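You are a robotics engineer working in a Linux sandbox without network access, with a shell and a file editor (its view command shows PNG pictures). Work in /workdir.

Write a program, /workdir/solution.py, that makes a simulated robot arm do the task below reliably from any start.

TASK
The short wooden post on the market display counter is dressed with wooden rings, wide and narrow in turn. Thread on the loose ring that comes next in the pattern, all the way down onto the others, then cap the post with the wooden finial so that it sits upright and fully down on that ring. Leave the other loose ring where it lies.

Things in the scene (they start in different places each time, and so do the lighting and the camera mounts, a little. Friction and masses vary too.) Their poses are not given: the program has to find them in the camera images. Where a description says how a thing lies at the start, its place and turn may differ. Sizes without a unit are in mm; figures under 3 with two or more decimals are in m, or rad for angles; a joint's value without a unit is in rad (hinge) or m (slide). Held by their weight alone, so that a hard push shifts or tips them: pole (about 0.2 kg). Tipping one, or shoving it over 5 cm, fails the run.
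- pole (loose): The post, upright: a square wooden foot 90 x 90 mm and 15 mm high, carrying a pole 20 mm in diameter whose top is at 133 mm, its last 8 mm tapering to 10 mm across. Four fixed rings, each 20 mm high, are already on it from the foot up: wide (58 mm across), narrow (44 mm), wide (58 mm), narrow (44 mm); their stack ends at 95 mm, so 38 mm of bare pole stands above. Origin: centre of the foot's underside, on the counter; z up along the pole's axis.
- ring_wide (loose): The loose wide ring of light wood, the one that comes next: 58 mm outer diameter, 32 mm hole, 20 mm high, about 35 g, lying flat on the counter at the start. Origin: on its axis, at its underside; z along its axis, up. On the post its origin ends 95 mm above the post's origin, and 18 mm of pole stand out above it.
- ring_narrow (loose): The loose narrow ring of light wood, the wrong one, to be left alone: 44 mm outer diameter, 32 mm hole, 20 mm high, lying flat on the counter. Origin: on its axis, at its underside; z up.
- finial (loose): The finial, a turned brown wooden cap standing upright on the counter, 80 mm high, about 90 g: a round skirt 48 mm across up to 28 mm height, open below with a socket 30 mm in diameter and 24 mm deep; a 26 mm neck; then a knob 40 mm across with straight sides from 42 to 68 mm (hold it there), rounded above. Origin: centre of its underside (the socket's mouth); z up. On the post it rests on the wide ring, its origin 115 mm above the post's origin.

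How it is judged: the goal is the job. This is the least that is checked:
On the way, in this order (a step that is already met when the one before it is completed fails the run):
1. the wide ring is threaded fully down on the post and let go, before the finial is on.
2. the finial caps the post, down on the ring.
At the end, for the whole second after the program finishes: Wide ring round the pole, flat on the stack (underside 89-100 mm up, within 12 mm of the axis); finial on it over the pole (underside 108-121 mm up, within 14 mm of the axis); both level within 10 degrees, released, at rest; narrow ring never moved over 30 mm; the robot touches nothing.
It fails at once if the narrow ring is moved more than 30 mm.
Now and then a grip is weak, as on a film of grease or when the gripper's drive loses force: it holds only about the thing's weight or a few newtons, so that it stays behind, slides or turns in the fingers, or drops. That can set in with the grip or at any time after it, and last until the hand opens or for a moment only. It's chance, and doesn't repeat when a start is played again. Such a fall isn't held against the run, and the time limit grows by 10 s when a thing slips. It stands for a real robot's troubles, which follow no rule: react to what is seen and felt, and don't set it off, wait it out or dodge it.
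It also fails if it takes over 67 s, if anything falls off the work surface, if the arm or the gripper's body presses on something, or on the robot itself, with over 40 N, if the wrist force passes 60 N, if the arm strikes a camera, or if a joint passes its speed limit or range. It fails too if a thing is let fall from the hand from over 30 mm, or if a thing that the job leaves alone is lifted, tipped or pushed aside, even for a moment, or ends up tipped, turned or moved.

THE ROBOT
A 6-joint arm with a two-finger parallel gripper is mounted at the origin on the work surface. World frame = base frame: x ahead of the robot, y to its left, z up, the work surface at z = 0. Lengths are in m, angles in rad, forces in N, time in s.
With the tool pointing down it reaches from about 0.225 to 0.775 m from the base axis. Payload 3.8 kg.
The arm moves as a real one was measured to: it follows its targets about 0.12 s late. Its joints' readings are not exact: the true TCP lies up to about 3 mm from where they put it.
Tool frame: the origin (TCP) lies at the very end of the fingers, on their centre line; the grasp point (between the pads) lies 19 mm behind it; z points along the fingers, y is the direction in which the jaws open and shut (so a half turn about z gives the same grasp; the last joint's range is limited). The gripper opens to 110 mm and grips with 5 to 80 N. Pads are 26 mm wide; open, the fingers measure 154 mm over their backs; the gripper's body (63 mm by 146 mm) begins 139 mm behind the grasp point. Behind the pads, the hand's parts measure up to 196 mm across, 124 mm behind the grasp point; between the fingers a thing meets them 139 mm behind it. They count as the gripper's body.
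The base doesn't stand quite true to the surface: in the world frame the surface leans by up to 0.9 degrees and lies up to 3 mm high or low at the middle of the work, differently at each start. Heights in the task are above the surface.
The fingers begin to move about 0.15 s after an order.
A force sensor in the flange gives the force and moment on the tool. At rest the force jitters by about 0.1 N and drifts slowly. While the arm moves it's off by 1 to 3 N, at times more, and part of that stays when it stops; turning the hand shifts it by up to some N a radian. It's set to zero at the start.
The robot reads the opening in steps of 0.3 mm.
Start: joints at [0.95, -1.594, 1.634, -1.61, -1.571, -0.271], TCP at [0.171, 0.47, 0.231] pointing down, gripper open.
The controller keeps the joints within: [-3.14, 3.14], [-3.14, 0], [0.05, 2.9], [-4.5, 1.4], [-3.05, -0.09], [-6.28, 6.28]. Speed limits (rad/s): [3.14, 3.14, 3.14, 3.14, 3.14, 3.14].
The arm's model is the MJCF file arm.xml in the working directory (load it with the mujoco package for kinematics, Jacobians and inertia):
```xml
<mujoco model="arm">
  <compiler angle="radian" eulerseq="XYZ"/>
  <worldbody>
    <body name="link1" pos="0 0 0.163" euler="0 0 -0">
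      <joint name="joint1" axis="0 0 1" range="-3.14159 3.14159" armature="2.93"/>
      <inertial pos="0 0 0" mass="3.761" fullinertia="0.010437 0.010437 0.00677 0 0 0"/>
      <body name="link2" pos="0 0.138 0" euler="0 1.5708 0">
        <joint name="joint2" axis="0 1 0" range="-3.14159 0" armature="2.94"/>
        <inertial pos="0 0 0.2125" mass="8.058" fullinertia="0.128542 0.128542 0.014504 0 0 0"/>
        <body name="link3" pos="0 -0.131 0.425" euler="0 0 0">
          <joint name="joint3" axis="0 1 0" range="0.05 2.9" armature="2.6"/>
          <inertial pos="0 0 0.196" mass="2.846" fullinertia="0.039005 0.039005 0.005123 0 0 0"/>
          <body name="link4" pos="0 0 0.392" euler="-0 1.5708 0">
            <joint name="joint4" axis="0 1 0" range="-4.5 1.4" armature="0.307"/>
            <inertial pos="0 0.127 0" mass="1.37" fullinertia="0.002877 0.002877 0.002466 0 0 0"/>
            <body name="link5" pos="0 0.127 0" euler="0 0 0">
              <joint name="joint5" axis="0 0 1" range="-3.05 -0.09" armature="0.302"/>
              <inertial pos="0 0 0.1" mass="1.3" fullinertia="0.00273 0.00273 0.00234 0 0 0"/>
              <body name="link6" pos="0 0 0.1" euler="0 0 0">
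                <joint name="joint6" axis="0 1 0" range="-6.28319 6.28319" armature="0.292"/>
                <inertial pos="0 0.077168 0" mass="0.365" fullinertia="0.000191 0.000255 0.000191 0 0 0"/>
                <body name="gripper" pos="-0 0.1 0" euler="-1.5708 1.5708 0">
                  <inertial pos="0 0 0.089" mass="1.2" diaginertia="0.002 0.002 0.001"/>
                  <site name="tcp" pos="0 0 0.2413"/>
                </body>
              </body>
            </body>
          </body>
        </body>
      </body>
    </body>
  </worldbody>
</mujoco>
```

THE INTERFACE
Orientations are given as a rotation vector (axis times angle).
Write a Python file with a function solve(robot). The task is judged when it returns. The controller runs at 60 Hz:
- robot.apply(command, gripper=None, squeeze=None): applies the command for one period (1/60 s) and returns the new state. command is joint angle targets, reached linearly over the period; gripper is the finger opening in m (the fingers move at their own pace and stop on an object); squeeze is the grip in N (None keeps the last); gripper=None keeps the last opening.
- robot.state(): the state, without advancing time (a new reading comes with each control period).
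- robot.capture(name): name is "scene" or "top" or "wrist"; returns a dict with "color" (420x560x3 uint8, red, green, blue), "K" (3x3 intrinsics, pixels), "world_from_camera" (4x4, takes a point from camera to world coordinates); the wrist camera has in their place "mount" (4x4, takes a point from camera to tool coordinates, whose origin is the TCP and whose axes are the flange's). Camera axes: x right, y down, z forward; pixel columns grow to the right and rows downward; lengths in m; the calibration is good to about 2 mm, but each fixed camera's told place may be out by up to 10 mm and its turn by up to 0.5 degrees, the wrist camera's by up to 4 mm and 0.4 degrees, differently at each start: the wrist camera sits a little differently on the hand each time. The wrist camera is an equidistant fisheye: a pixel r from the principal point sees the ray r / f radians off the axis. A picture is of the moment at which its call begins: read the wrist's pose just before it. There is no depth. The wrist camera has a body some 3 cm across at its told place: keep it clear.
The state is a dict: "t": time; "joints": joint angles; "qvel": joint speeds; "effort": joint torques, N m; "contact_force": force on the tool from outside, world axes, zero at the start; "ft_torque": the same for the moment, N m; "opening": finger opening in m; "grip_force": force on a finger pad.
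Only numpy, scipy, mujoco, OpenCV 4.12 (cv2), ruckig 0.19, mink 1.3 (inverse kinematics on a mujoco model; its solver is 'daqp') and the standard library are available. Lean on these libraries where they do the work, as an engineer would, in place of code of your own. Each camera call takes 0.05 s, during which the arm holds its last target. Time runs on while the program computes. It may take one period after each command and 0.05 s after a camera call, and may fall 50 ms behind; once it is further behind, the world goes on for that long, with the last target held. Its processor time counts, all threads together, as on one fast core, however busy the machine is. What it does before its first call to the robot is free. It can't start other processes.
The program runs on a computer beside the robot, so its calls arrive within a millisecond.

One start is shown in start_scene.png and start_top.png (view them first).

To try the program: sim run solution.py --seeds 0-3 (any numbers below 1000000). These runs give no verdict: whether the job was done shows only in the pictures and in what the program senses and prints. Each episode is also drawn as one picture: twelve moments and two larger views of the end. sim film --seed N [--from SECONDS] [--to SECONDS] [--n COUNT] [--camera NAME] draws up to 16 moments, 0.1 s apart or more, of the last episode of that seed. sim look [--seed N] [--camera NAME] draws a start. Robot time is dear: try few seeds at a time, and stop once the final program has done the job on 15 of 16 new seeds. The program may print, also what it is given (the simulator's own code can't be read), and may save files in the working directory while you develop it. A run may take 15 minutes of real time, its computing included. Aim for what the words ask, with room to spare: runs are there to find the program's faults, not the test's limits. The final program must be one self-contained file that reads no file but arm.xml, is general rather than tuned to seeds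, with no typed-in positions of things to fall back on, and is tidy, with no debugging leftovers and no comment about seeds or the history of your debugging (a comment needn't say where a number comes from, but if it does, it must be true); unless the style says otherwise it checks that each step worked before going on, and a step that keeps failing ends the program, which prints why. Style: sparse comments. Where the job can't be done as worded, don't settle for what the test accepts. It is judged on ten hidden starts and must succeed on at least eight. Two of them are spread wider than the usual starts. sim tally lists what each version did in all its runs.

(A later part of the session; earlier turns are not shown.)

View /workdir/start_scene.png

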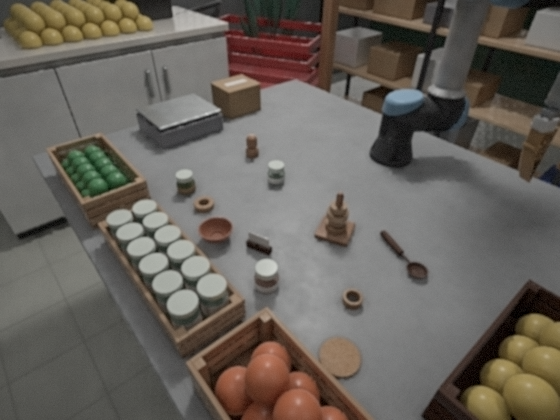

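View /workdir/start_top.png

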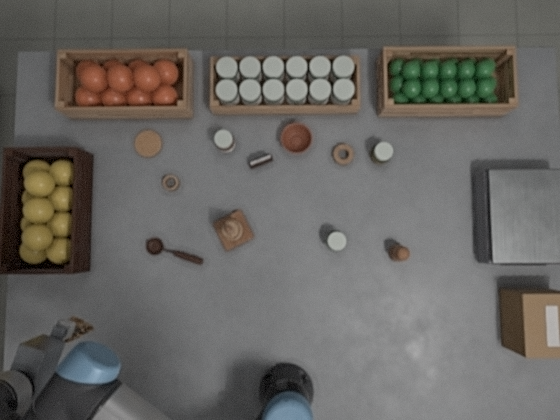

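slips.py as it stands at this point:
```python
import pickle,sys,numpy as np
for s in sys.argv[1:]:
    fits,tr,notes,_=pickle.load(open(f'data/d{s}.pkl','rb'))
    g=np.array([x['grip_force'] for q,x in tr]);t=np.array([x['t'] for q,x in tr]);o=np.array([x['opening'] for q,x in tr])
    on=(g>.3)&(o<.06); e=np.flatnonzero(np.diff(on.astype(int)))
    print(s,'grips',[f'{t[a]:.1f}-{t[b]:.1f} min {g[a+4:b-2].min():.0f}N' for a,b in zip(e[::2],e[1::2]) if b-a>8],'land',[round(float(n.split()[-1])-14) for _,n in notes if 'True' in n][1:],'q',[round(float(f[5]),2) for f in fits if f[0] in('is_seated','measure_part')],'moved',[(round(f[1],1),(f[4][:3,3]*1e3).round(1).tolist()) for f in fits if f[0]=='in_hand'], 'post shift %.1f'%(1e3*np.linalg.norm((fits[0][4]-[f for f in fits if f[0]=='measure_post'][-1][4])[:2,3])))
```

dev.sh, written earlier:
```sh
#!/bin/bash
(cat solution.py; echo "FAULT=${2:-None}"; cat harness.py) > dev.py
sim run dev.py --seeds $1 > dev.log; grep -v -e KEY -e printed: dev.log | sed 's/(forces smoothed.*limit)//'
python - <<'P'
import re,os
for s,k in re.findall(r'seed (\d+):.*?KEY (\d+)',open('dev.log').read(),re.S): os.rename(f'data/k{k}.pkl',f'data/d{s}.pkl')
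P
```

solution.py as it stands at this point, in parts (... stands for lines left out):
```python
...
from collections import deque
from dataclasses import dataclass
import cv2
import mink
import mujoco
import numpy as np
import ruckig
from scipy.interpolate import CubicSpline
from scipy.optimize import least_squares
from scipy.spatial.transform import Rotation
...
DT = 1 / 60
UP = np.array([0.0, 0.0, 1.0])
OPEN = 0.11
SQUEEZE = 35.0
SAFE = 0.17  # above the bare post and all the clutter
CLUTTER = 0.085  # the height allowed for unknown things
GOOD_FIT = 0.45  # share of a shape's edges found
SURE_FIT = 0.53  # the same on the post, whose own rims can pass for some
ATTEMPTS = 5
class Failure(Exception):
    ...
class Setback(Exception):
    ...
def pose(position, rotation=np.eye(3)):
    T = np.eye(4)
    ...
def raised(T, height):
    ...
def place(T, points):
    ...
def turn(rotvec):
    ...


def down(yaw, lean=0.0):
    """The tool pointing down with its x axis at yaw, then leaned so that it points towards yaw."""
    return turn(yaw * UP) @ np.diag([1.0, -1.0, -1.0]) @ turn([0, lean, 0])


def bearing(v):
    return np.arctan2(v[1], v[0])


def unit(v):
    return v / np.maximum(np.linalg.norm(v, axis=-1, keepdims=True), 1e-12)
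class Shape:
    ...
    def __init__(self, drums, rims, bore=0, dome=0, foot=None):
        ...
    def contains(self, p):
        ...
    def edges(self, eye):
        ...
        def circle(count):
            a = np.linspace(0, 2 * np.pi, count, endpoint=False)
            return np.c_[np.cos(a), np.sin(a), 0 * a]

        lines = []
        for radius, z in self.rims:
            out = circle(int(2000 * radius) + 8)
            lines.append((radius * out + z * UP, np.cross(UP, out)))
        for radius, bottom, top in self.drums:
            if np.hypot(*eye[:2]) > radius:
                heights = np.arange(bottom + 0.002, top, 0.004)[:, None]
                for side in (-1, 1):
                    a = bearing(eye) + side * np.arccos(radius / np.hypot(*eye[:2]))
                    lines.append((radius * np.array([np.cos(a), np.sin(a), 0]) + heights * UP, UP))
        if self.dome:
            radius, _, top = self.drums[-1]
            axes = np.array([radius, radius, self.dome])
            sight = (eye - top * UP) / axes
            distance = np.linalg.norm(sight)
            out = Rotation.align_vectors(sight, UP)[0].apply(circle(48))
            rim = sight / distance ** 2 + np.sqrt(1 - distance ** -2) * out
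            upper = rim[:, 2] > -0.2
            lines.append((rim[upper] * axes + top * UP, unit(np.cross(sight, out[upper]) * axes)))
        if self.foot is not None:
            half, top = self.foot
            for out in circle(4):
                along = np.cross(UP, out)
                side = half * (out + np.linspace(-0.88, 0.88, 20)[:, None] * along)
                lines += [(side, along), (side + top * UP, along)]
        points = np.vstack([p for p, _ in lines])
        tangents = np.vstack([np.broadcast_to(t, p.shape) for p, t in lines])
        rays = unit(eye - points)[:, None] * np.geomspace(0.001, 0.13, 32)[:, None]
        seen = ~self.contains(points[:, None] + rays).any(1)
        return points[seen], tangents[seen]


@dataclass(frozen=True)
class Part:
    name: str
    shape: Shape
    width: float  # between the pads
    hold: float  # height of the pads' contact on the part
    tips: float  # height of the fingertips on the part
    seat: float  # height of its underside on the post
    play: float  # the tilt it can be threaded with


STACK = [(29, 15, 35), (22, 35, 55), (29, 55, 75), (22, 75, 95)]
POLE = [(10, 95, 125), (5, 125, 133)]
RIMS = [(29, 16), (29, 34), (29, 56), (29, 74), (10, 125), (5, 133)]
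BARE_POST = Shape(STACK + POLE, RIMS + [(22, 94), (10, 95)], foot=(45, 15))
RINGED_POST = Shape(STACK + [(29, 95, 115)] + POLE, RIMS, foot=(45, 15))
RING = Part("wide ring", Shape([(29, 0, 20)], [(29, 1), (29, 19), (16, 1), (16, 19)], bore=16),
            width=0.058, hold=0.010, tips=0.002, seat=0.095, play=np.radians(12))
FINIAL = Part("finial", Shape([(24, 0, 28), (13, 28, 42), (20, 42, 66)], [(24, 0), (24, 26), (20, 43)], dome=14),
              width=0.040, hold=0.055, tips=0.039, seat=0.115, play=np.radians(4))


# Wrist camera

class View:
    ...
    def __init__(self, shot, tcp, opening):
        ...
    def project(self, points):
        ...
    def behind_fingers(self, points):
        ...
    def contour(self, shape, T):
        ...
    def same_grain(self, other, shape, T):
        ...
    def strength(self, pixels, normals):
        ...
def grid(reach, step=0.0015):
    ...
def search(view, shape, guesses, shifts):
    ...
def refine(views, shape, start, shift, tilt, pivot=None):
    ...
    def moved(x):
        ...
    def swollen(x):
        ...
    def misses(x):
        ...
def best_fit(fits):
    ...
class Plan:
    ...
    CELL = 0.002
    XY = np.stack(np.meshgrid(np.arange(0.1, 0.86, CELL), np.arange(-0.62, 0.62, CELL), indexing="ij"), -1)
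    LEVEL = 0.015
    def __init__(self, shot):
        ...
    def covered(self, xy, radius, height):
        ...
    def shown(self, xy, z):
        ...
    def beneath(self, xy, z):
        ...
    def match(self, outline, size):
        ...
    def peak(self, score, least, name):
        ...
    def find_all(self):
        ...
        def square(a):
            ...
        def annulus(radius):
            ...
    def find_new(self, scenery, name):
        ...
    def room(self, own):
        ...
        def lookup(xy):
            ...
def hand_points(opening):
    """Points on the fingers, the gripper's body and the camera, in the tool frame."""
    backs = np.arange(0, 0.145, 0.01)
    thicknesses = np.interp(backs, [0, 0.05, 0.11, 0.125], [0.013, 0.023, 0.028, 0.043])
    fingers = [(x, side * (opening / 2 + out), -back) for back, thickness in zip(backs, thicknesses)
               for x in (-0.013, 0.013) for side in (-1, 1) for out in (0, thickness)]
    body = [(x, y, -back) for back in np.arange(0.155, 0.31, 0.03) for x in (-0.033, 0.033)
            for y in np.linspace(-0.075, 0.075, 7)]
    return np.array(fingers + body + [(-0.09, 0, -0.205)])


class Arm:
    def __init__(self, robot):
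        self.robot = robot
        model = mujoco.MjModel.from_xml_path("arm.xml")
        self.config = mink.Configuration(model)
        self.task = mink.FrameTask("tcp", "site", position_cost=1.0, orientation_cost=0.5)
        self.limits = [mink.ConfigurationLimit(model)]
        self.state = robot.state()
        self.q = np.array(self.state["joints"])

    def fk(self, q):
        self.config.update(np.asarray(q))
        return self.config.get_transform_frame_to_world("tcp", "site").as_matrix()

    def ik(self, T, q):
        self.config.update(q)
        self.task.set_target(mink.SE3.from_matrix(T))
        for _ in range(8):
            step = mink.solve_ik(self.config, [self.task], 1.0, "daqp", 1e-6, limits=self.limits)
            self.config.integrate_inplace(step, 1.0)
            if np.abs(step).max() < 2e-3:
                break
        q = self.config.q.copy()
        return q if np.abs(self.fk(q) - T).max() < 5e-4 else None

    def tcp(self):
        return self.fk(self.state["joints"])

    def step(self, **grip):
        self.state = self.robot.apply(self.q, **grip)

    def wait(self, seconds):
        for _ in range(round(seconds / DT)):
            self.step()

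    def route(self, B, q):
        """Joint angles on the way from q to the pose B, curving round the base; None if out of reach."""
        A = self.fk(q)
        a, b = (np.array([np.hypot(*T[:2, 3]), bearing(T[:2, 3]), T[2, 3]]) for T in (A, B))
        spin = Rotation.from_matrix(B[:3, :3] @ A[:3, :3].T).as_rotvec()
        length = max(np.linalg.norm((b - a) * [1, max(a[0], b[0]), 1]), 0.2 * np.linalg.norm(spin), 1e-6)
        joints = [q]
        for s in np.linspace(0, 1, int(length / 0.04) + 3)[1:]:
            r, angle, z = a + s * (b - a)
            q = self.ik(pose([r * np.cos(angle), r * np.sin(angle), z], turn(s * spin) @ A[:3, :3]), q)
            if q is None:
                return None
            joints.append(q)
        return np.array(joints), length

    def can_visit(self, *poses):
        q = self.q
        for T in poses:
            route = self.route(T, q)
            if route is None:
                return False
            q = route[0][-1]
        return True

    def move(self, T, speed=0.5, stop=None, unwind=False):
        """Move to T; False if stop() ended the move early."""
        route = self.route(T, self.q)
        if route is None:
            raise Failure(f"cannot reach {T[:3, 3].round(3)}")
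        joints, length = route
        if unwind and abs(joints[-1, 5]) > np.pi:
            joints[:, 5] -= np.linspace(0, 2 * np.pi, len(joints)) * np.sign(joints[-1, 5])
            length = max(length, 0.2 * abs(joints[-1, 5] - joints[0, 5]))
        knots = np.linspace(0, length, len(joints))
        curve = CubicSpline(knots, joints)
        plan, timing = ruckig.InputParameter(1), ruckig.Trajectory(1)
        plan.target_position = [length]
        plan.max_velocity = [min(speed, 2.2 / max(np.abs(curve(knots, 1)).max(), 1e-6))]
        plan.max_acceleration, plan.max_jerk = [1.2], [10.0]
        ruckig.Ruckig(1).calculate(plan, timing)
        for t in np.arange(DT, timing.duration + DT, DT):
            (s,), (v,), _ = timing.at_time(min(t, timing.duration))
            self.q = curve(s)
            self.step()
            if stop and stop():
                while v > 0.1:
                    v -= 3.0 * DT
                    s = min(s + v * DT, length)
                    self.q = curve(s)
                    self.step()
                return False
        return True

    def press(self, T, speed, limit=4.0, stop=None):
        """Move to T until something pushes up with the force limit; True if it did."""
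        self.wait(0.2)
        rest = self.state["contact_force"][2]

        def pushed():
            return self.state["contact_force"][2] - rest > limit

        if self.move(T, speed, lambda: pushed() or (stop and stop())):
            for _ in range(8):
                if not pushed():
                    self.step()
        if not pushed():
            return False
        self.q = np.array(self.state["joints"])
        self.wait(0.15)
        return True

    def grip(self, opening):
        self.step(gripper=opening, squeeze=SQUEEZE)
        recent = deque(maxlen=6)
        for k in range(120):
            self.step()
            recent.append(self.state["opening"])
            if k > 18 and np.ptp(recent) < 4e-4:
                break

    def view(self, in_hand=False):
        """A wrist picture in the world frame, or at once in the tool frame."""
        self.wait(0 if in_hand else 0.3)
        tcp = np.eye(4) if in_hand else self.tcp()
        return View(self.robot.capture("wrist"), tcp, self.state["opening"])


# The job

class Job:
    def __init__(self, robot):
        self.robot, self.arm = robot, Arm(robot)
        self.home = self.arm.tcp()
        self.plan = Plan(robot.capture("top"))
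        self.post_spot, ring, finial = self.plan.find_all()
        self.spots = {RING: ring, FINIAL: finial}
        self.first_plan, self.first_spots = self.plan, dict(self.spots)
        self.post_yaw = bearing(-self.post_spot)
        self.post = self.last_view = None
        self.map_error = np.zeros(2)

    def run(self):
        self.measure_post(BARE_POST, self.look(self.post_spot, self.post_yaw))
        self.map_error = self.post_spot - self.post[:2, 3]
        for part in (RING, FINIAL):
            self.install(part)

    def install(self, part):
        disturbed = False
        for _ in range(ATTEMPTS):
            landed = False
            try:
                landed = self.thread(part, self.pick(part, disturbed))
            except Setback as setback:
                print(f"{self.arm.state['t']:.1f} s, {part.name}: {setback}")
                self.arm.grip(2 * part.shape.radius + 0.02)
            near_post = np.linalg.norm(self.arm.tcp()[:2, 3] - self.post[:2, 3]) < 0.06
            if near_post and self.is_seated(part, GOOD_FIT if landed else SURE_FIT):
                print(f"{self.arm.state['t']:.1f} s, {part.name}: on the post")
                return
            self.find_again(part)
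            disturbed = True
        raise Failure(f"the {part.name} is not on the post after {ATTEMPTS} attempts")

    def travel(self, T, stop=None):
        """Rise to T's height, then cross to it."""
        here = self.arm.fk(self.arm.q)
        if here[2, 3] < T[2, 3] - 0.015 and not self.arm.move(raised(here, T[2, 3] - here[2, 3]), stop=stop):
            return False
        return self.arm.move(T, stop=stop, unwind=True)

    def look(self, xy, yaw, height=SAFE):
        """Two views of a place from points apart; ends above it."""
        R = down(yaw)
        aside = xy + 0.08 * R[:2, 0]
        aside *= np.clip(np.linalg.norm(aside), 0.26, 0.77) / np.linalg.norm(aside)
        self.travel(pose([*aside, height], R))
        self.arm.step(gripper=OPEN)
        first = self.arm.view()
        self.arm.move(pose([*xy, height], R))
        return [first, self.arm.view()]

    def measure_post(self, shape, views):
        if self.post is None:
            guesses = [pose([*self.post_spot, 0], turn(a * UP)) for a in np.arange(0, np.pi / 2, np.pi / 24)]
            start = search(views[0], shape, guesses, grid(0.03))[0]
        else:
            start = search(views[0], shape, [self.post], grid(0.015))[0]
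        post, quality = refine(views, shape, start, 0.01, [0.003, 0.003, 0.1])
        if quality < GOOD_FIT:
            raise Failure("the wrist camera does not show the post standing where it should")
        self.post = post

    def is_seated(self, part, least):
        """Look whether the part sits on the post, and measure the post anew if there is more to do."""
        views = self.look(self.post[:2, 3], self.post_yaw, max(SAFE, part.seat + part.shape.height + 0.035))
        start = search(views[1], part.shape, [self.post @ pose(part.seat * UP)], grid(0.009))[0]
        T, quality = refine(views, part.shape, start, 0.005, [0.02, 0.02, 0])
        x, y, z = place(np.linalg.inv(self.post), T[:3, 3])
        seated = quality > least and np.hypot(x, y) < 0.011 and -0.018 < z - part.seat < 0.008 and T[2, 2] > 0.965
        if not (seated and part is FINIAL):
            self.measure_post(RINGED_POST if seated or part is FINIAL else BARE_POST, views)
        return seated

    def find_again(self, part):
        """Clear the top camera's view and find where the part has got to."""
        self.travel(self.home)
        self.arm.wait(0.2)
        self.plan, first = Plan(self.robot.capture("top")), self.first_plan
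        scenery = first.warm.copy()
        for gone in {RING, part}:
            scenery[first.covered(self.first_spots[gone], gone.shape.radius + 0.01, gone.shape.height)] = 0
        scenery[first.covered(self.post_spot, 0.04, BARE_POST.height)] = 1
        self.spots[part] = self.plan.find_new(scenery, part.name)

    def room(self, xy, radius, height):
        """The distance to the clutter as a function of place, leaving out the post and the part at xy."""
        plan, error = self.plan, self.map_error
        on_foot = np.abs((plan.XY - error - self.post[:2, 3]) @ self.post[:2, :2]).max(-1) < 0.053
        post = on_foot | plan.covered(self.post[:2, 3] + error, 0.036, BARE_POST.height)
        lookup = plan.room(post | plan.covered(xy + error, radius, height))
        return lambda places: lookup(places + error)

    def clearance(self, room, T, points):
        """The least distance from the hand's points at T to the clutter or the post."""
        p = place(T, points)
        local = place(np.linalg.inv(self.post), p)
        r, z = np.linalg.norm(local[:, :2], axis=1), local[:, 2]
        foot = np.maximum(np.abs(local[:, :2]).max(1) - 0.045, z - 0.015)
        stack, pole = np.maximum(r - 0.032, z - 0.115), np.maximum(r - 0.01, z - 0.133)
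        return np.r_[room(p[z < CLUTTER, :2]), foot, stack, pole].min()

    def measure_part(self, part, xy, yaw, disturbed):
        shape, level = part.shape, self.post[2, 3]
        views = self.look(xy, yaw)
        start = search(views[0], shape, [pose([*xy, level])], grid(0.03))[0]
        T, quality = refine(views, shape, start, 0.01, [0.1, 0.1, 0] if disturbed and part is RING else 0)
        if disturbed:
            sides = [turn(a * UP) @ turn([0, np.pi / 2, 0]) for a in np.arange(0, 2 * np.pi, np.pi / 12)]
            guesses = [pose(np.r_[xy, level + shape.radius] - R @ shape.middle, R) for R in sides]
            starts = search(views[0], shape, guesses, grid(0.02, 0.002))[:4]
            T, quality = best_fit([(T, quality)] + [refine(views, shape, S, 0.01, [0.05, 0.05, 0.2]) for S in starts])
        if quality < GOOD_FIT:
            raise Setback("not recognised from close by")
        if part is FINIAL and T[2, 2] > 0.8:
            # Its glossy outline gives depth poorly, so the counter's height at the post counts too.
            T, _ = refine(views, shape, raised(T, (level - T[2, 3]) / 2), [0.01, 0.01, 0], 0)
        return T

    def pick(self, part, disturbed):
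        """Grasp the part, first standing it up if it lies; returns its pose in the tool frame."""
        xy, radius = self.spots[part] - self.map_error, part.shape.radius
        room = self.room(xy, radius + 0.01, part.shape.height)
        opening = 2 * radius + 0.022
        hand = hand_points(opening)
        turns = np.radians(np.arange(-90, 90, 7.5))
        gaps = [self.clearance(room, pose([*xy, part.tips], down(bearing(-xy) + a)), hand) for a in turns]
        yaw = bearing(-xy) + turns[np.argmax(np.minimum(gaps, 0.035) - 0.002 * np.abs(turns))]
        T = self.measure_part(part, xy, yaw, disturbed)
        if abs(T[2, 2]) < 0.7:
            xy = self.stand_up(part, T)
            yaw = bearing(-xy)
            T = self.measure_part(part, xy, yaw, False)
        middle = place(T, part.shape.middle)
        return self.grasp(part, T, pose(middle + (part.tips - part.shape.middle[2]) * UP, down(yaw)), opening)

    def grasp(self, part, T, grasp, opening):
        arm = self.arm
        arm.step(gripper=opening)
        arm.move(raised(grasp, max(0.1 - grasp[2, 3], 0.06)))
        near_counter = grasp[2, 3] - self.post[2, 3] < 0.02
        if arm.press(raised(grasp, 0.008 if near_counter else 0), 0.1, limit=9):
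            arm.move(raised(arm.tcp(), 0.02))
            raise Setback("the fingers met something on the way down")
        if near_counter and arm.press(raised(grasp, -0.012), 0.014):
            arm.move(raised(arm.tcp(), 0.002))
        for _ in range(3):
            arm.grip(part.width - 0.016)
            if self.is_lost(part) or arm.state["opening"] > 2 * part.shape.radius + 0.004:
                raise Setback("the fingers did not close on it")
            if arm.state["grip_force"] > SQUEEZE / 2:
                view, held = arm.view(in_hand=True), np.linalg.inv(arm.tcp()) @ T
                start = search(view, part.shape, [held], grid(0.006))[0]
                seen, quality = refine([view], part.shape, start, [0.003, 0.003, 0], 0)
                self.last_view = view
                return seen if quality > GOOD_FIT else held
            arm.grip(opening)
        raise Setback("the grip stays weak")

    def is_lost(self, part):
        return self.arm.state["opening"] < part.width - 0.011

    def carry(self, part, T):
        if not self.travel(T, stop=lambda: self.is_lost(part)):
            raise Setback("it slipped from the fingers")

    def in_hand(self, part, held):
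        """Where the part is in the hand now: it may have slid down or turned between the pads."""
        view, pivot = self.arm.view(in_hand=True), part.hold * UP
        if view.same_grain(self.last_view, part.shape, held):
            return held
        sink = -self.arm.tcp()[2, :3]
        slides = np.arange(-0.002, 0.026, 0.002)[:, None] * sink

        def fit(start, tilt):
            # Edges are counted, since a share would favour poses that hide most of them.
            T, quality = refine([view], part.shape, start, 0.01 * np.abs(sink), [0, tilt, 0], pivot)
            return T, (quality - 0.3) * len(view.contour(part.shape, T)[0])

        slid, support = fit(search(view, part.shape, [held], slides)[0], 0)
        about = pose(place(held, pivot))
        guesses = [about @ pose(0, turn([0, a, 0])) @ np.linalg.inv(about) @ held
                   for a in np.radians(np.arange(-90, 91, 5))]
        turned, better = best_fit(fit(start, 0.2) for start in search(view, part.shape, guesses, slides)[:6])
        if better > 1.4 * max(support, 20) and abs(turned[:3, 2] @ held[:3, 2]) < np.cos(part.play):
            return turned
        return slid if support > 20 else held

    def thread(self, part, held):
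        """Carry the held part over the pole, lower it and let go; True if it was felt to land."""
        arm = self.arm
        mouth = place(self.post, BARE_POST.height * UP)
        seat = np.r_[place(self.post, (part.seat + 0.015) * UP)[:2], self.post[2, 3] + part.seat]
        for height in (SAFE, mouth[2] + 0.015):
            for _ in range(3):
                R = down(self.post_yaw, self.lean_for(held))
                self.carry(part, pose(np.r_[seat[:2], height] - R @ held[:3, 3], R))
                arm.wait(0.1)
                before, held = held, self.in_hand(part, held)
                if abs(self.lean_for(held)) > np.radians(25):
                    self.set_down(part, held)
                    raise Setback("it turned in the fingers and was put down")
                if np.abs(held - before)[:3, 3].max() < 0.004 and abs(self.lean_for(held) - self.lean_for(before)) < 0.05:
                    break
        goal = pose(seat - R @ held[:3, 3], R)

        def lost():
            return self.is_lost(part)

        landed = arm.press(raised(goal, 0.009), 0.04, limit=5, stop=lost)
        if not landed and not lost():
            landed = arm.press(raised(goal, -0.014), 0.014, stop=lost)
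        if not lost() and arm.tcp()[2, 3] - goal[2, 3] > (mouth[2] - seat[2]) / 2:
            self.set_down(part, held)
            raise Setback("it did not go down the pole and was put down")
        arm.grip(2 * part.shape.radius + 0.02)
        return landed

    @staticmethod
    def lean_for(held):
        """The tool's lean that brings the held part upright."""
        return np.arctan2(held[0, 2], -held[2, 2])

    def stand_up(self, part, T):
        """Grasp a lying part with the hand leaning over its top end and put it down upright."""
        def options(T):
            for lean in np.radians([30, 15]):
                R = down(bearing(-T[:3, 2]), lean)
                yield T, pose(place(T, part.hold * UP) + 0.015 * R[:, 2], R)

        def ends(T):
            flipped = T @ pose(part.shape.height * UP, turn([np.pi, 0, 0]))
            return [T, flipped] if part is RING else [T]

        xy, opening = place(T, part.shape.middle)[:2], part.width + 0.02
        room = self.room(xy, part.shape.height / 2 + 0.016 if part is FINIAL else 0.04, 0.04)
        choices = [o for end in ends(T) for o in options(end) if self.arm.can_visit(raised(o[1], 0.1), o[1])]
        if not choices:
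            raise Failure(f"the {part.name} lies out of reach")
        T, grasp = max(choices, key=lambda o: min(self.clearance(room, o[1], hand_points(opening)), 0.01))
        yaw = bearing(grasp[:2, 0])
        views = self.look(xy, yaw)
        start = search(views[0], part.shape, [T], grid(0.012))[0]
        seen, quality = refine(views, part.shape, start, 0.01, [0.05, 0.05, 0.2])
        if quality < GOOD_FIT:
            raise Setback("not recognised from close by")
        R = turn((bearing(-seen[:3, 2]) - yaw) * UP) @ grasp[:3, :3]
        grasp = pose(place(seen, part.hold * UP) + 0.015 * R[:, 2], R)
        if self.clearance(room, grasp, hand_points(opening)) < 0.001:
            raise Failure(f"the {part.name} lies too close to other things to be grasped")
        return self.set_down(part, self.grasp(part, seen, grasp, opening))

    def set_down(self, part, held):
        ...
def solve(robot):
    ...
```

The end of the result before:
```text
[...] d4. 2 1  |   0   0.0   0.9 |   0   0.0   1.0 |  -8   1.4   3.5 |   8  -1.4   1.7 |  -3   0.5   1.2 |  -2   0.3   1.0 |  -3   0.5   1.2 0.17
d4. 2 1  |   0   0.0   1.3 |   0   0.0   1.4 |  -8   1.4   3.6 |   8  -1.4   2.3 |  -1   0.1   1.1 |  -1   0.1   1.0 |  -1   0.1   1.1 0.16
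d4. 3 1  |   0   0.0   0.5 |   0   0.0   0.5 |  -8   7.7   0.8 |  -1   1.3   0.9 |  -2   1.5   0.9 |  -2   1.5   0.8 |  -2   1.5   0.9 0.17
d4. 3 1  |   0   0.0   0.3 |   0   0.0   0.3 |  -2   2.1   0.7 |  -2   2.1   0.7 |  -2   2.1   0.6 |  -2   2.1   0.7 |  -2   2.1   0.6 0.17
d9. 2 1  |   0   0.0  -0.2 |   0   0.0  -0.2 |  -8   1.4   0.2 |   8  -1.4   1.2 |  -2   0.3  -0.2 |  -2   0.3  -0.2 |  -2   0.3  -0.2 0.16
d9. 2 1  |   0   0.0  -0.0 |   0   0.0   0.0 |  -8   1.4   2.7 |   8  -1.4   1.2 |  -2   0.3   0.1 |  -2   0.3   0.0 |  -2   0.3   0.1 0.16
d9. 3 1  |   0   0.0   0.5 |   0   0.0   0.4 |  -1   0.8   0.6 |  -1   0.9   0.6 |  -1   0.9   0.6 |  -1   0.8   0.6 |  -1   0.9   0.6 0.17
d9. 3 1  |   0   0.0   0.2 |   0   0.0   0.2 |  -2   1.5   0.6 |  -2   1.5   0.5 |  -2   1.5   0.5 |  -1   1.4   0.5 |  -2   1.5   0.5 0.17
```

```bash
cd /workdir; python - <<'E'
s=open('solution.py').read()
def rep(a,b):
    global s
    assert s.count(a)>=1,a
    s=s.replace(a,b)
a=s.index("        for height in (SAFE, mouth"); b=s.index("        goal = pose(seat - R")
s=s[:a]+'''        R = down(self.post_yaw)
        for height in (SAFE, mouth[2] + 0.015):
            self.carry(part, pose(np.r_[seat[:2], height] - R @ held[:3, 3], R))
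            arm.wait(0.1)
            held = self.in_hand(part, held)
            if abs(lean_for(held)) > part.play:
                self.set_down(part, held)
                raise Setback("it turned in the fingers and was put down")
'''+s[b:]
a=s.index("    @staticmethod\n    def lean_for"); b=s.index("    def stand_up")
s=s[:a]+s[b:]
rep("self.lean_for","lean_for")
rep('''def bearing(v):''','''def lean_for(held):
    """The tool's lean that brings a part upright, given its pose in the tool frame."""
    return np.arctan2(held[0, 2], -held[2, 2])


def bearing(v):''')
rep("tips=0.039","tips=0.041"); rep("np.radians(4))","np.radians(5))")
rep("last_view","grasp_view")
open('solution.py','w').write(s)
E
sed -n '/^# The job/,$p' solution.py; awk 'length>120' solution.py
```

```text
# The job

class Job:
    def __init__(self, robot):
        self.robot, self.arm = robot, Arm(robot)
        self.home = self.arm.tcp()
        self.plan = Plan(robot.capture("top"))
        self.post_spot, ring, finial = self.plan.find_all()
        self.spots = {RING: ring, FINIAL: finial}
        self.first_plan, self.first_spots = self.plan, dict(self.spots)
        self.post_yaw = bearing(-self.post_spot)
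        self.post = self.grasp_view = None
        self.map_error = np.zeros(2)

    def run(self):
        self.measure_post(BARE_POST, self.look(self.post_spot, self.post_yaw))
        self.map_error = self.post_spot - self.post[:2, 3]
        for part in (RING, FINIAL):
            self.install(part)

    def install(self, part):
        disturbed = False
        for _ in range(ATTEMPTS):
            landed = False
            try:
                landed = self.thread(part, self.pick(part, disturbed))
            except Setback as setback:
                print(f"{self.arm.state['t']:.1f} s, {part.name}: {setback}")
                self.arm.grip(2 * part.shape.radius + 0.02)
            near_post = np.linalg.norm(self.arm.tcp()[:2, 3] - self.post[:2, 3]) < 0.06
            if near_post and self.is_seated(part, GOOD_FIT if landed else SURE_FIT):
                print(f"{self.arm.state['t']:.1f} s, {part.name}: on the post")
                return
            self.find_again(part)
            disturbed = True
        raise Failure(f"the {part.name} is not on the post after {ATTEMPTS} attempts")

    def travel(self, T, stop=None):
        """Rise to T's height, then cross to it."""
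        here = self.arm.fk(self.arm.q)
        if here[2, 3] < T[2, 3] - 0.015 and not self.arm.move(raised(here, T[2, 3] - here[2, 3]), stop=stop):
            return False
        return self.arm.move(T, stop=stop, unwind=True)

    def look(self, xy, yaw, height=SAFE):
        """Two views of a place from points apart; ends above it."""
        R = down(yaw)
        aside = xy + 0.08 * R[:2, 0]
        aside *= np.clip(np.linalg.norm(aside), 0.26, 0.77) / np.linalg.norm(aside)
        self.travel(pose([*aside, height], R))
        self.arm.step(gripper=OPEN)
        first = self.arm.view()
        self.arm.move(pose([*xy, height], R))
        return [first, self.arm.view()]

    def measure_post(self, shape, views):
        if self.post is None:
            guesses = [pose([*self.post_spot, 0], turn(a * UP)) for a in np.arange(0, np.pi / 2, np.pi / 24)]
            start = search(views[0], shape, guesses, grid(0.03))[0]
        else:
            start = search(views[0], shape, [self.post], grid(0.015))[0]
        post, quality = refine(views, shape, start, 0.01, [0.003, 0.003, 0.1])
        if quality < GOOD_FIT:
            raise Failure("the wrist camera does not show the post standing where it should")
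        self.post = post

    def is_seated(self, part, least):
        """Look whether the part sits on the post, and measure the post anew if there is more to do."""
        views = self.look(self.post[:2, 3], self.post_yaw, max(SAFE, part.seat + part.shape.height + 0.035))
        start = search(views[1], part.shape, [self.post @ pose(part.seat * UP)], grid(0.009))[0]
        T, quality = refine(views, part.shape, start, 0.005, [0.02, 0.02, 0])
        x, y, z = place(np.linalg.inv(self.post), T[:3, 3])
        seated = quality > least and np.hypot(x, y) < 0.011 and -0.018 < z - part.seat < 0.008 and T[2, 2] > 0.965
        if not (seated and part is FINIAL):
            self.measure_post(RINGED_POST if seated or part is FINIAL else BARE_POST, views)
        return seated

    def find_again(self, part):
        """Clear the top camera's view and find where the part has got to."""
        self.travel(self.home)
        self.arm.wait(0.2)
        self.plan, first = Plan(self.robot.capture("top")), self.first_plan
        scenery = first.warm.copy()
        for gone in {RING, part}:
            scenery[first.covered(self.first_spots[gone], gone.shape.radius + 0.01, gone.shape.height)] = 0
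        scenery[first.covered(self.post_spot, 0.04, BARE_POST.height)] = 1
        self.spots[part] = self.plan.find_new(scenery, part.name)

    def room(self, xy, radius, height):
        """The distance to the clutter as a function of place, leaving out the post and the part at xy."""
        plan, error = self.plan, self.map_error
        on_foot = np.abs((plan.XY - error - self.post[:2, 3]) @ self.post[:2, :2]).max(-1) < 0.053
        post = on_foot | plan.covered(self.post[:2, 3] + error, 0.036, BARE_POST.height)
        lookup = plan.room(post | plan.covered(xy + error, radius, height))
        return lambda places: lookup(places + error)

    def clearance(self, room, T, points):
        """The least distance from the hand's points at T to the clutter or the post."""
        p = place(T, points)
        local = place(np.linalg.inv(self.post), p)
        r, z = np.linalg.norm(local[:, :2], axis=1), local[:, 2]
        foot = np.maximum(np.abs(local[:, :2]).max(1) - 0.045, z - 0.015)
        stack, pole = np.maximum(r - 0.032, z - 0.115), np.maximum(r - 0.01, z - 0.133)
        return np.r_[room(p[z < CLUTTER, :2]), foot, stack, pole].min()

    def measure_part(self, part, xy, yaw, disturbed):
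        shape, level = part.shape, self.post[2, 3]
        views = self.look(xy, yaw)
        start = search(views[0], shape, [pose([*xy, level])], grid(0.03))[0]
        T, quality = refine(views, shape, start, 0.01, [0.1, 0.1, 0] if disturbed and part is RING else 0)
        if disturbed:
            sides = [turn(a * UP) @ turn([0, np.pi / 2, 0]) for a in np.arange(0, 2 * np.pi, np.pi / 12)]
            guesses = [pose(np.r_[xy, level + shape.radius] - R @ shape.middle, R) for R in sides]
            starts = search(views[0], shape, guesses, grid(0.02, 0.002))[:4]
            T, quality = best_fit([(T, quality)] + [refine(views, shape, S, 0.01, [0.05, 0.05, 0.2]) for S in starts])
        if quality < GOOD_FIT:
            raise Setback("not recognised from close by")
        if part is FINIAL and T[2, 2] > 0.8:
            # Its glossy outline gives depth poorly, so the counter's height at the post counts too.
            T, _ = refine(views, shape, raised(T, (level - T[2, 3]) / 2), [0.01, 0.01, 0], 0)
        return T

    def pick(self, part, disturbed):
        """Grasp the part, first standing it up if it lies; returns its pose in the tool frame."""
        xy, radius = self.spots[part] - self.map_error, part.shape.radius
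        room = self.room(xy, radius + 0.01, part.shape.height)
        opening = 2 * radius + 0.022
        hand = hand_points(opening)
        turns = np.radians(np.arange(-90, 90, 7.5))
        gaps = [self.clearance(room, pose([*xy, part.tips], down(bearing(-xy) + a)), hand) for a in turns]
        yaw = bearing(-xy) + turns[np.argmax(np.minimum(gaps, 0.035) - 0.002 * np.abs(turns))]
        T = self.measure_part(part, xy, yaw, disturbed)
        if abs(T[2, 2]) < 0.7:
            xy = self.stand_up(part, T)
            yaw = bearing(-xy)
            T = self.measure_part(part, xy, yaw, False)
        middle = place(T, part.shape.middle)
        return self.grasp(part, T, pose(middle + (part.tips - part.shape.middle[2]) * UP, down(yaw)), opening)

    def grasp(self, part, T, grasp, opening):
        arm = self.arm
        arm.step(gripper=opening)
        arm.move(raised(grasp, max(0.1 - grasp[2, 3], 0.06)))
        near_counter = grasp[2, 3] - self.post[2, 3] < 0.02
        if arm.press(raised(grasp, 0.008 if near_counter else 0), 0.1, limit=9):
            arm.move(raised(arm.tcp(), 0.02))
            raise Setback("the fingers met something on the way down")
        if near_counter and arm.press(raised(grasp, -0.012), 0.014):
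            arm.move(raised(arm.tcp(), 0.002))
        for _ in range(3):
            arm.grip(part.width - 0.016)
            if self.is_lost(part) or arm.state["opening"] > 2 * part.shape.radius + 0.004:
                raise Setback("the fingers did not close on it")
            if arm.state["grip_force"] > SQUEEZE / 2:
                view, held = arm.view(in_hand=True), np.linalg.inv(arm.tcp()) @ T
                start = search(view, part.shape, [held], grid(0.006))[0]
                seen, quality = refine([view], part.shape, start, [0.003, 0.003, 0], 0)
                self.grasp_view = view
                return seen if quality > GOOD_FIT else held
            arm.grip(opening)
        raise Setback("the grip stays weak")

    def is_lost(self, part):
        return self.arm.state["opening"] < part.width - 0.011

    def carry(self, part, T):
        if not self.travel(T, stop=lambda: self.is_lost(part)):
            raise Setback("it slipped from the fingers")

    def in_hand(self, part, held):
        """Where the part is in the hand now: it may have slid down or turned between the pads."""
        view, pivot = self.arm.view(in_hand=True), part.hold * UP
        if view.same_grain(self.grasp_view, part.shape, held):
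            return held
        sink = -self.arm.tcp()[2, :3]
        slides = np.arange(-0.002, 0.026, 0.002)[:, None] * sink

        def fit(start, tilt):
            # Edges are counted, since a share would favour poses that hide most of them.
            T, quality = refine([view], part.shape, start, 0.01 * np.abs(sink), [0, tilt, 0], pivot)
            return T, (quality - 0.3) * len(view.contour(part.shape, T)[0])

        slid, support = fit(search(view, part.shape, [held], slides)[0], 0)
        about = pose(place(held, pivot))
        guesses = [about @ pose(0, turn([0, a, 0])) @ np.linalg.inv(about) @ held
                   for a in np.radians(np.arange(-90, 91, 5))]
        turned, better = best_fit(fit(start, 0.2) for start in search(view, part.shape, guesses, slides)[:6])
        if better > 1.4 * max(support, 20) and abs(turned[:3, 2] @ held[:3, 2]) < np.cos(part.play):
            return turned
        return slid if support > 20 else held

    def thread(self, part, held):
        """Carry the held part over the pole, lower it and let go; True if it was felt to land."""
        arm = self.arm
        mouth = place(self.post, BARE_POST.height * UP)
        seat = np.r_[place(self.post, (part.seat + 0.015) * UP)[:2], self.post[2, 3] + part.seat]
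        R = down(self.post_yaw)
        for height in (SAFE, mouth[2] + 0.015):
            self.carry(part, pose(np.r_[seat[:2], height] - R @ held[:3, 3], R))
            arm.wait(0.1)
            held = self.in_hand(part, held)
            if abs(lean_for(held)) > part.play:
                self.set_down(part, held)
                raise Setback("it turned in the fingers and was put down")
        goal = pose(seat - R @ held[:3, 3], R)

        def lost():
            return self.is_lost(part)

        landed = arm.press(raised(goal, 0.009), 0.04, limit=5, stop=lost)
        if not landed and not lost():
            landed = arm.press(raised(goal, -0.014), 0.014, stop=lost)
        if not lost() and arm.tcp()[2, 3] - goal[2, 3] > (mouth[2] - seat[2]) / 2:
            self.set_down(part, held)
            raise Setback("it did not go down the pole and was put down")
        arm.grip(2 * part.shape.radius + 0.02)
        return landed

    def stand_up(self, part, T):
        """Grasp a lying part with the hand leaning over its top end and put it down upright."""
        def options(T):
            for lean in np.radians([30, 15]):
                R = down(bearing(-T[:3, 2]), lean)
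                yield T, pose(place(T, part.hold * UP) + 0.015 * R[:, 2], R)

        def ends(T):
            flipped = T @ pose(part.shape.height * UP, turn([np.pi, 0, 0]))
            return [T, flipped] if part is RING else [T]

        xy, opening = place(T, part.shape.middle)[:2], part.width + 0.02
        room = self.room(xy, part.shape.height / 2 + 0.016 if part is FINIAL else 0.04, 0.04)
        choices = [o for end in ends(T) for o in options(end) if self.arm.can_visit(raised(o[1], 0.1), o[1])]
        if not choices:
            raise Failure(f"the {part.name} lies out of reach")
        T, grasp = max(choices, key=lambda o: min(self.clearance(room, o[1], hand_points(opening)), 0.01))
        yaw = bearing(grasp[:2, 0])
        views = self.look(xy, yaw)
        start = search(views[0], part.shape, [T], grid(0.012))[0]
        seen, quality = refine(views, part.shape, start, 0.01, [0.05, 0.05, 0.2])
        if quality < GOOD_FIT:
            raise Setback("not recognised from close by")
        R = turn((bearing(-seen[:3, 2]) - yaw) * UP) @ grasp[:3, :3]
        grasp = pose(place(seen, part.hold * UP) + 0.015 * R[:, 2], R)
        if self.clearance(room, grasp, hand_points(opening)) < 0.001:
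            raise Failure(f"the {part.name} lies too close to other things to be grasped")
        return self.set_down(part, self.grasp(part, seen, grasp, opening))

    def set_down(self, part, held):
        """Put the held part down, as nearly upright as the hand can lean, on a clear spot."""
        arm = self.arm
        here = arm.tcp()
        self.carry(part, raised(here, max(0.2 - here[2, 3], 0)))
        lean = np.clip(lean_for(held), -np.radians(62), np.radians(62))
        room = self.room(self.spots[part] - self.map_error, 0.05, 0.04)
        hand, choices = hand_points(OPEN), []
        for xy in Plan.XY[::20, ::20].reshape(-1, 2):
            if 0.35 < np.linalg.norm(xy) < 0.62 and abs(bearing(xy)) < 0.8 and room(xy) > 0.05:
                # The fingers point to the left of the arm, which keeps the hand clear of the forearm.
                R = down(bearing(xy) + np.radians(80) + np.pi * (lean < 0), lean)
                upright = R @ held[:3, :3]
                low = part.shape.radius * np.hypot(*upright[:2, 2])
                goal = pose(np.r_[xy, self.post[2, 3] + low] - R @ held[:3, 3], R)
                around = min(room(xy), np.linalg.norm(xy - self.post[:2, 3]) - 0.065)
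                gap = min(self.clearance(room, goal, hand), around - 0.07, 0.02)
                choices.append((gap - 0.01 * np.linalg.norm(xy - here[:2, 3]), xy, goal))
        if not choices:
            raise Failure(f"there is no clear spot to put the {part.name} down")
        _, xy, goal = max(choices, key=lambda choice: choice[0])
        above = [*goal[:2, 3], 0.22]
        level = down(bearing(goal[:2, 0]))
        self.carry(part, pose(above, level))
        self.carry(part, pose(above, goal[:3, :3]))
        self.carry(part, raised(goal, 0.07))
        if not arm.press(raised(goal, 0.015), 0.08, limit=7):
            arm.press(raised(goal, -0.02), 0.018)
        arm.grip(2 * part.shape.radius + 0.03)
        arm.move(raised(arm.tcp(), 0.12))
        arm.move(pose([*xy, SAFE], level))
        return xy


def solve(robot):
    try:
        Job(robot).run()
    except Failure as failure:
        print(f"Stopped: {failure}")
            return lambda x, y: np.maximum(abs(x * np.cos(a) + y * np.sin(a)), abs(y * np.cos(a) - x * np.sin(a))) < 0.046
```

```bash
cd /workdir; python - <<'E'
s=open('solution.py').read()
def rep(a,b):
    global s
    assert s.count(a)==1,a
    s=s.replace(a,b)
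rep("            return lambda x, y: np.maximum(abs(x * np.cos(a) + y * np.sin(a)), abs(y * np.cos(a) - x * np.sin(a))) < 0.046","            c, s = np.cos(a), np.sin(a)\n            return lambda x, y: np.maximum(abs(x * c + y * s), abs(y * c - x * s)) < 0.046")
rep("start = search(views[0], shape, guesses, grid(0.03))[0]","start = search(views[0], shape, guesses, grid(0.036))[0]")
rep('''        middle = place(T, part.shape.middle)
        return self.grasp(part, T, pose(middle + (part.tips - part.shape.middle[2]) * UP, down(yaw)), opening)
''','''        grasp = pose(place(T, part.shape.middle) + (part.tips - part.shape.middle[2]) * UP, down(yaw))
        if self.clearance(room, grasp, hand) < 0:
            raise Failure(f"the {part.name} is too close to the post to be grasped")
        return self.grasp(part, T, grasp, opening)
''')
rep('''    def grasp(self, part, T, grasp, opening):
''','''    def grasp(self, part, T, grasp, opening):
        """Close on the part at T, feeling for the counter if the grasp is low; returns its pose in the hand."""
''')
rep('''        def options(T):
            for lean in np.radians([30, 15]):
                R = down(bearing(-T[:3, 2]), lean)
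                yield T, pose(place(T, part.hold * UP) + 0.015 * R[:, 2], R)

        def ends(T):
            flipped = T @ pose(part.shape.height * UP, turn([np.pi, 0, 0]))
            return [T, flipped] if part is RING else [T]

''','''        def grasp_for(T, lean):
            R = down(bearing(-T[:3, 2]), lean)
            return pose(place(T, part.hold * UP) + 0.015 * R[:, 2], R)

''')
rep('''        choices = [o for end in ends(T) for o in options(end) if self.arm.can_visit(raised(o[1], 0.1), o[1])]
''','''        hand, choices = hand_points(opening), []
        flipped = T @ pose(part.shape.height * UP, turn([np.pi, 0, 0]))
        for end in (T, flipped) if part is RING else (T,):
            for lean in np.radians([30, 15]):
                grasp = grasp_for(end, lean)
                if self.arm.can_visit(raised(grasp, 0.1), grasp):
                    choices.append((min(self.clearance(room, grasp, hand), 0.01), end, lean))
''')
rep('''        T, grasp = max(choices, key=lambda o: min(self.clearance(room, o[1], hand_points(opening)), 0.01))
        yaw = bearing(grasp[:2, 0])
        views = self.look(xy, yaw)
''','''        _, T, lean = max(choices, key=lambda choice: choice[0])
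        views = self.look(xy, bearing(-T[:3, 2]))
''')
rep('''        R = turn((bearing(-seen[:3, 2]) - yaw) * UP) @ grasp[:3, :3]
        grasp = pose(place(seen, part.hold * UP) + 0.015 * R[:, 2], R)
        if self.clearance(room, grasp, hand_points(opening)) < 0.001:''','''        grasp = grasp_for(seen, lean)
        if self.clearance(room, grasp, hand) < 0.001:''')
open('solution.py','w').write(s)
E
./dev.sh 40,41 "(2,1.1,0.3)" | grep -v drawn; python slips.py 40 41; sim run solution.py --seeds 100-107 | sed 's/(forces smoothed.*limit)//'
```

```text
seed 40: ran (63.82 s, 0.97 s of it while the program computed)
  peaks : {'wrist_N': 10.94, 'joint_speed': 0.69}
    18.4 s, wide ring: on the post
    inject 24.775
    25.5 s, finial: it slipped from the fingers
    62.4 s, finial: on the post
seed 41: ran (67.36 s, 0.76 s of it while the program computed)
  peaks : {'wrist_N': 12.31, 'joint_speed': 0.7}
    19.3 s, wide ring: on the post
    inject 26.125
    26.8 s, finial: it slipped from the fingers
    Stopped: the top camera does not show the finial
2 run
40 grips ['9.5-15.4 min 35N', '23.6-24.9 min 35N', '38.6-46.1 min 35N', '52.8-59.4 min 35N'] land [3, 2, 12, -7] q [0.95, 0.81, 0.72, 0.7, 0.55, 0.73, 0.75, 0.3, 0.33, 0.66, 0.66, 0.6] moved [(11.9, [-0.8, 1.4, 5.5]), (12.6, [-0.8, 1.4, 5.3])] post shift 0.3
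41 grips ['11.1-16.4 min 35N', '25.0-26.3 min 35N', '40.1-47.7 min 35N', '54.2-59.8 min 35N'] land [4, -6, 2, 1] q [0.89, 0.76, 0.66, 0.61, 0.45, 0.66, 0.37, 0.65, 0.32, 0.62, 0.64, 0.53] moved [] post shift 0.7
seed 100: ran (34.84 s, 0.54 s of it while the program computed)
  peaks : {'wrist_N': 10.19, 'joint_speed': 0.31}
  printed:
    18.4 s, wide ring: on the post
    33.5 s, finial: on the post
seed 101: ran (35.28 s, 0.54 s of it while the program computed)
  peaks : {'wrist_N': 11.38, 'joint_speed': 0.34}
  printed:
    20.0 s, wide ring: on the post
    33.9 s, finial: on the post
seed 102: ran (33.44 s, 0.51 s of it while the program computed)
  peaks : {'wrist_N': 12.27, 'joint_speed': 0.69}
  printed:
    18.8 s, wide ring: on the post
    32.1 s, finial: on the post
seed 103: ran (36.55 s, 0.78 s of it while the program computed)
  peaks : {'wrist_N': 9.87, 'joint_speed': 0.32}
  printed:
    20.2 s, wide ring: on the post
    35.2 s, finial: on the post
seed 104: ran (31.99 s, 0.54 s of it while the program computed)
  peaks : {'wrist_N': 9.3, 'joint_speed': 0.69}
  printed:
    17.8 s, wide ring: on the post
    30.6 s, finial: on the post
seed 105: ran (34.44 s, 0.49 s of it while the program computed)
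  peaks : {'wrist_N': 8.03, 'joint_speed': 0.36}
  printed:
    19.5 s, wide ring: on the post
    33.1 s, finial: on the post
seed 106: ran (33.12 s, 0.75 s of it while the program computed)
  peaks : {'wrist_N': 11.28, 'joint_speed': 0.53}
  printed:
    18.0 s, wide ring: on the post
    31.8 s, finial: on the post
seed 107: ran (45.44 s, 0.72 s of it while the program computed)
  peaks : {'wrist_N': 9.6, 'joint_speed': 0.33}
  printed:
    18.8 s, wide ring: on the post
    24.9 s, finial: it slipped from the fingers
    44.1 s, finial: on the post
seed 100 drawn, picture: /workdir/pics/film_58_100.png
seed 101 drawn, picture: /workdir/pics/film_58_101.png
seed 102 drawn, picture: /workdir/pics/film_58_102.png
seed 103 drawn, picture: /workdir/pics/film_58_103.png
seed 104 drawn, picture: /workdir/pics/film_58_104.png
seed 105 drawn, picture: /workdir/pics/film_58_105.png
seed 106 drawn, picture: /workdir/pics/film_58_106.png
seed 107 drawn, picture: /workdir/pics/film_58_107.png
8 run
```

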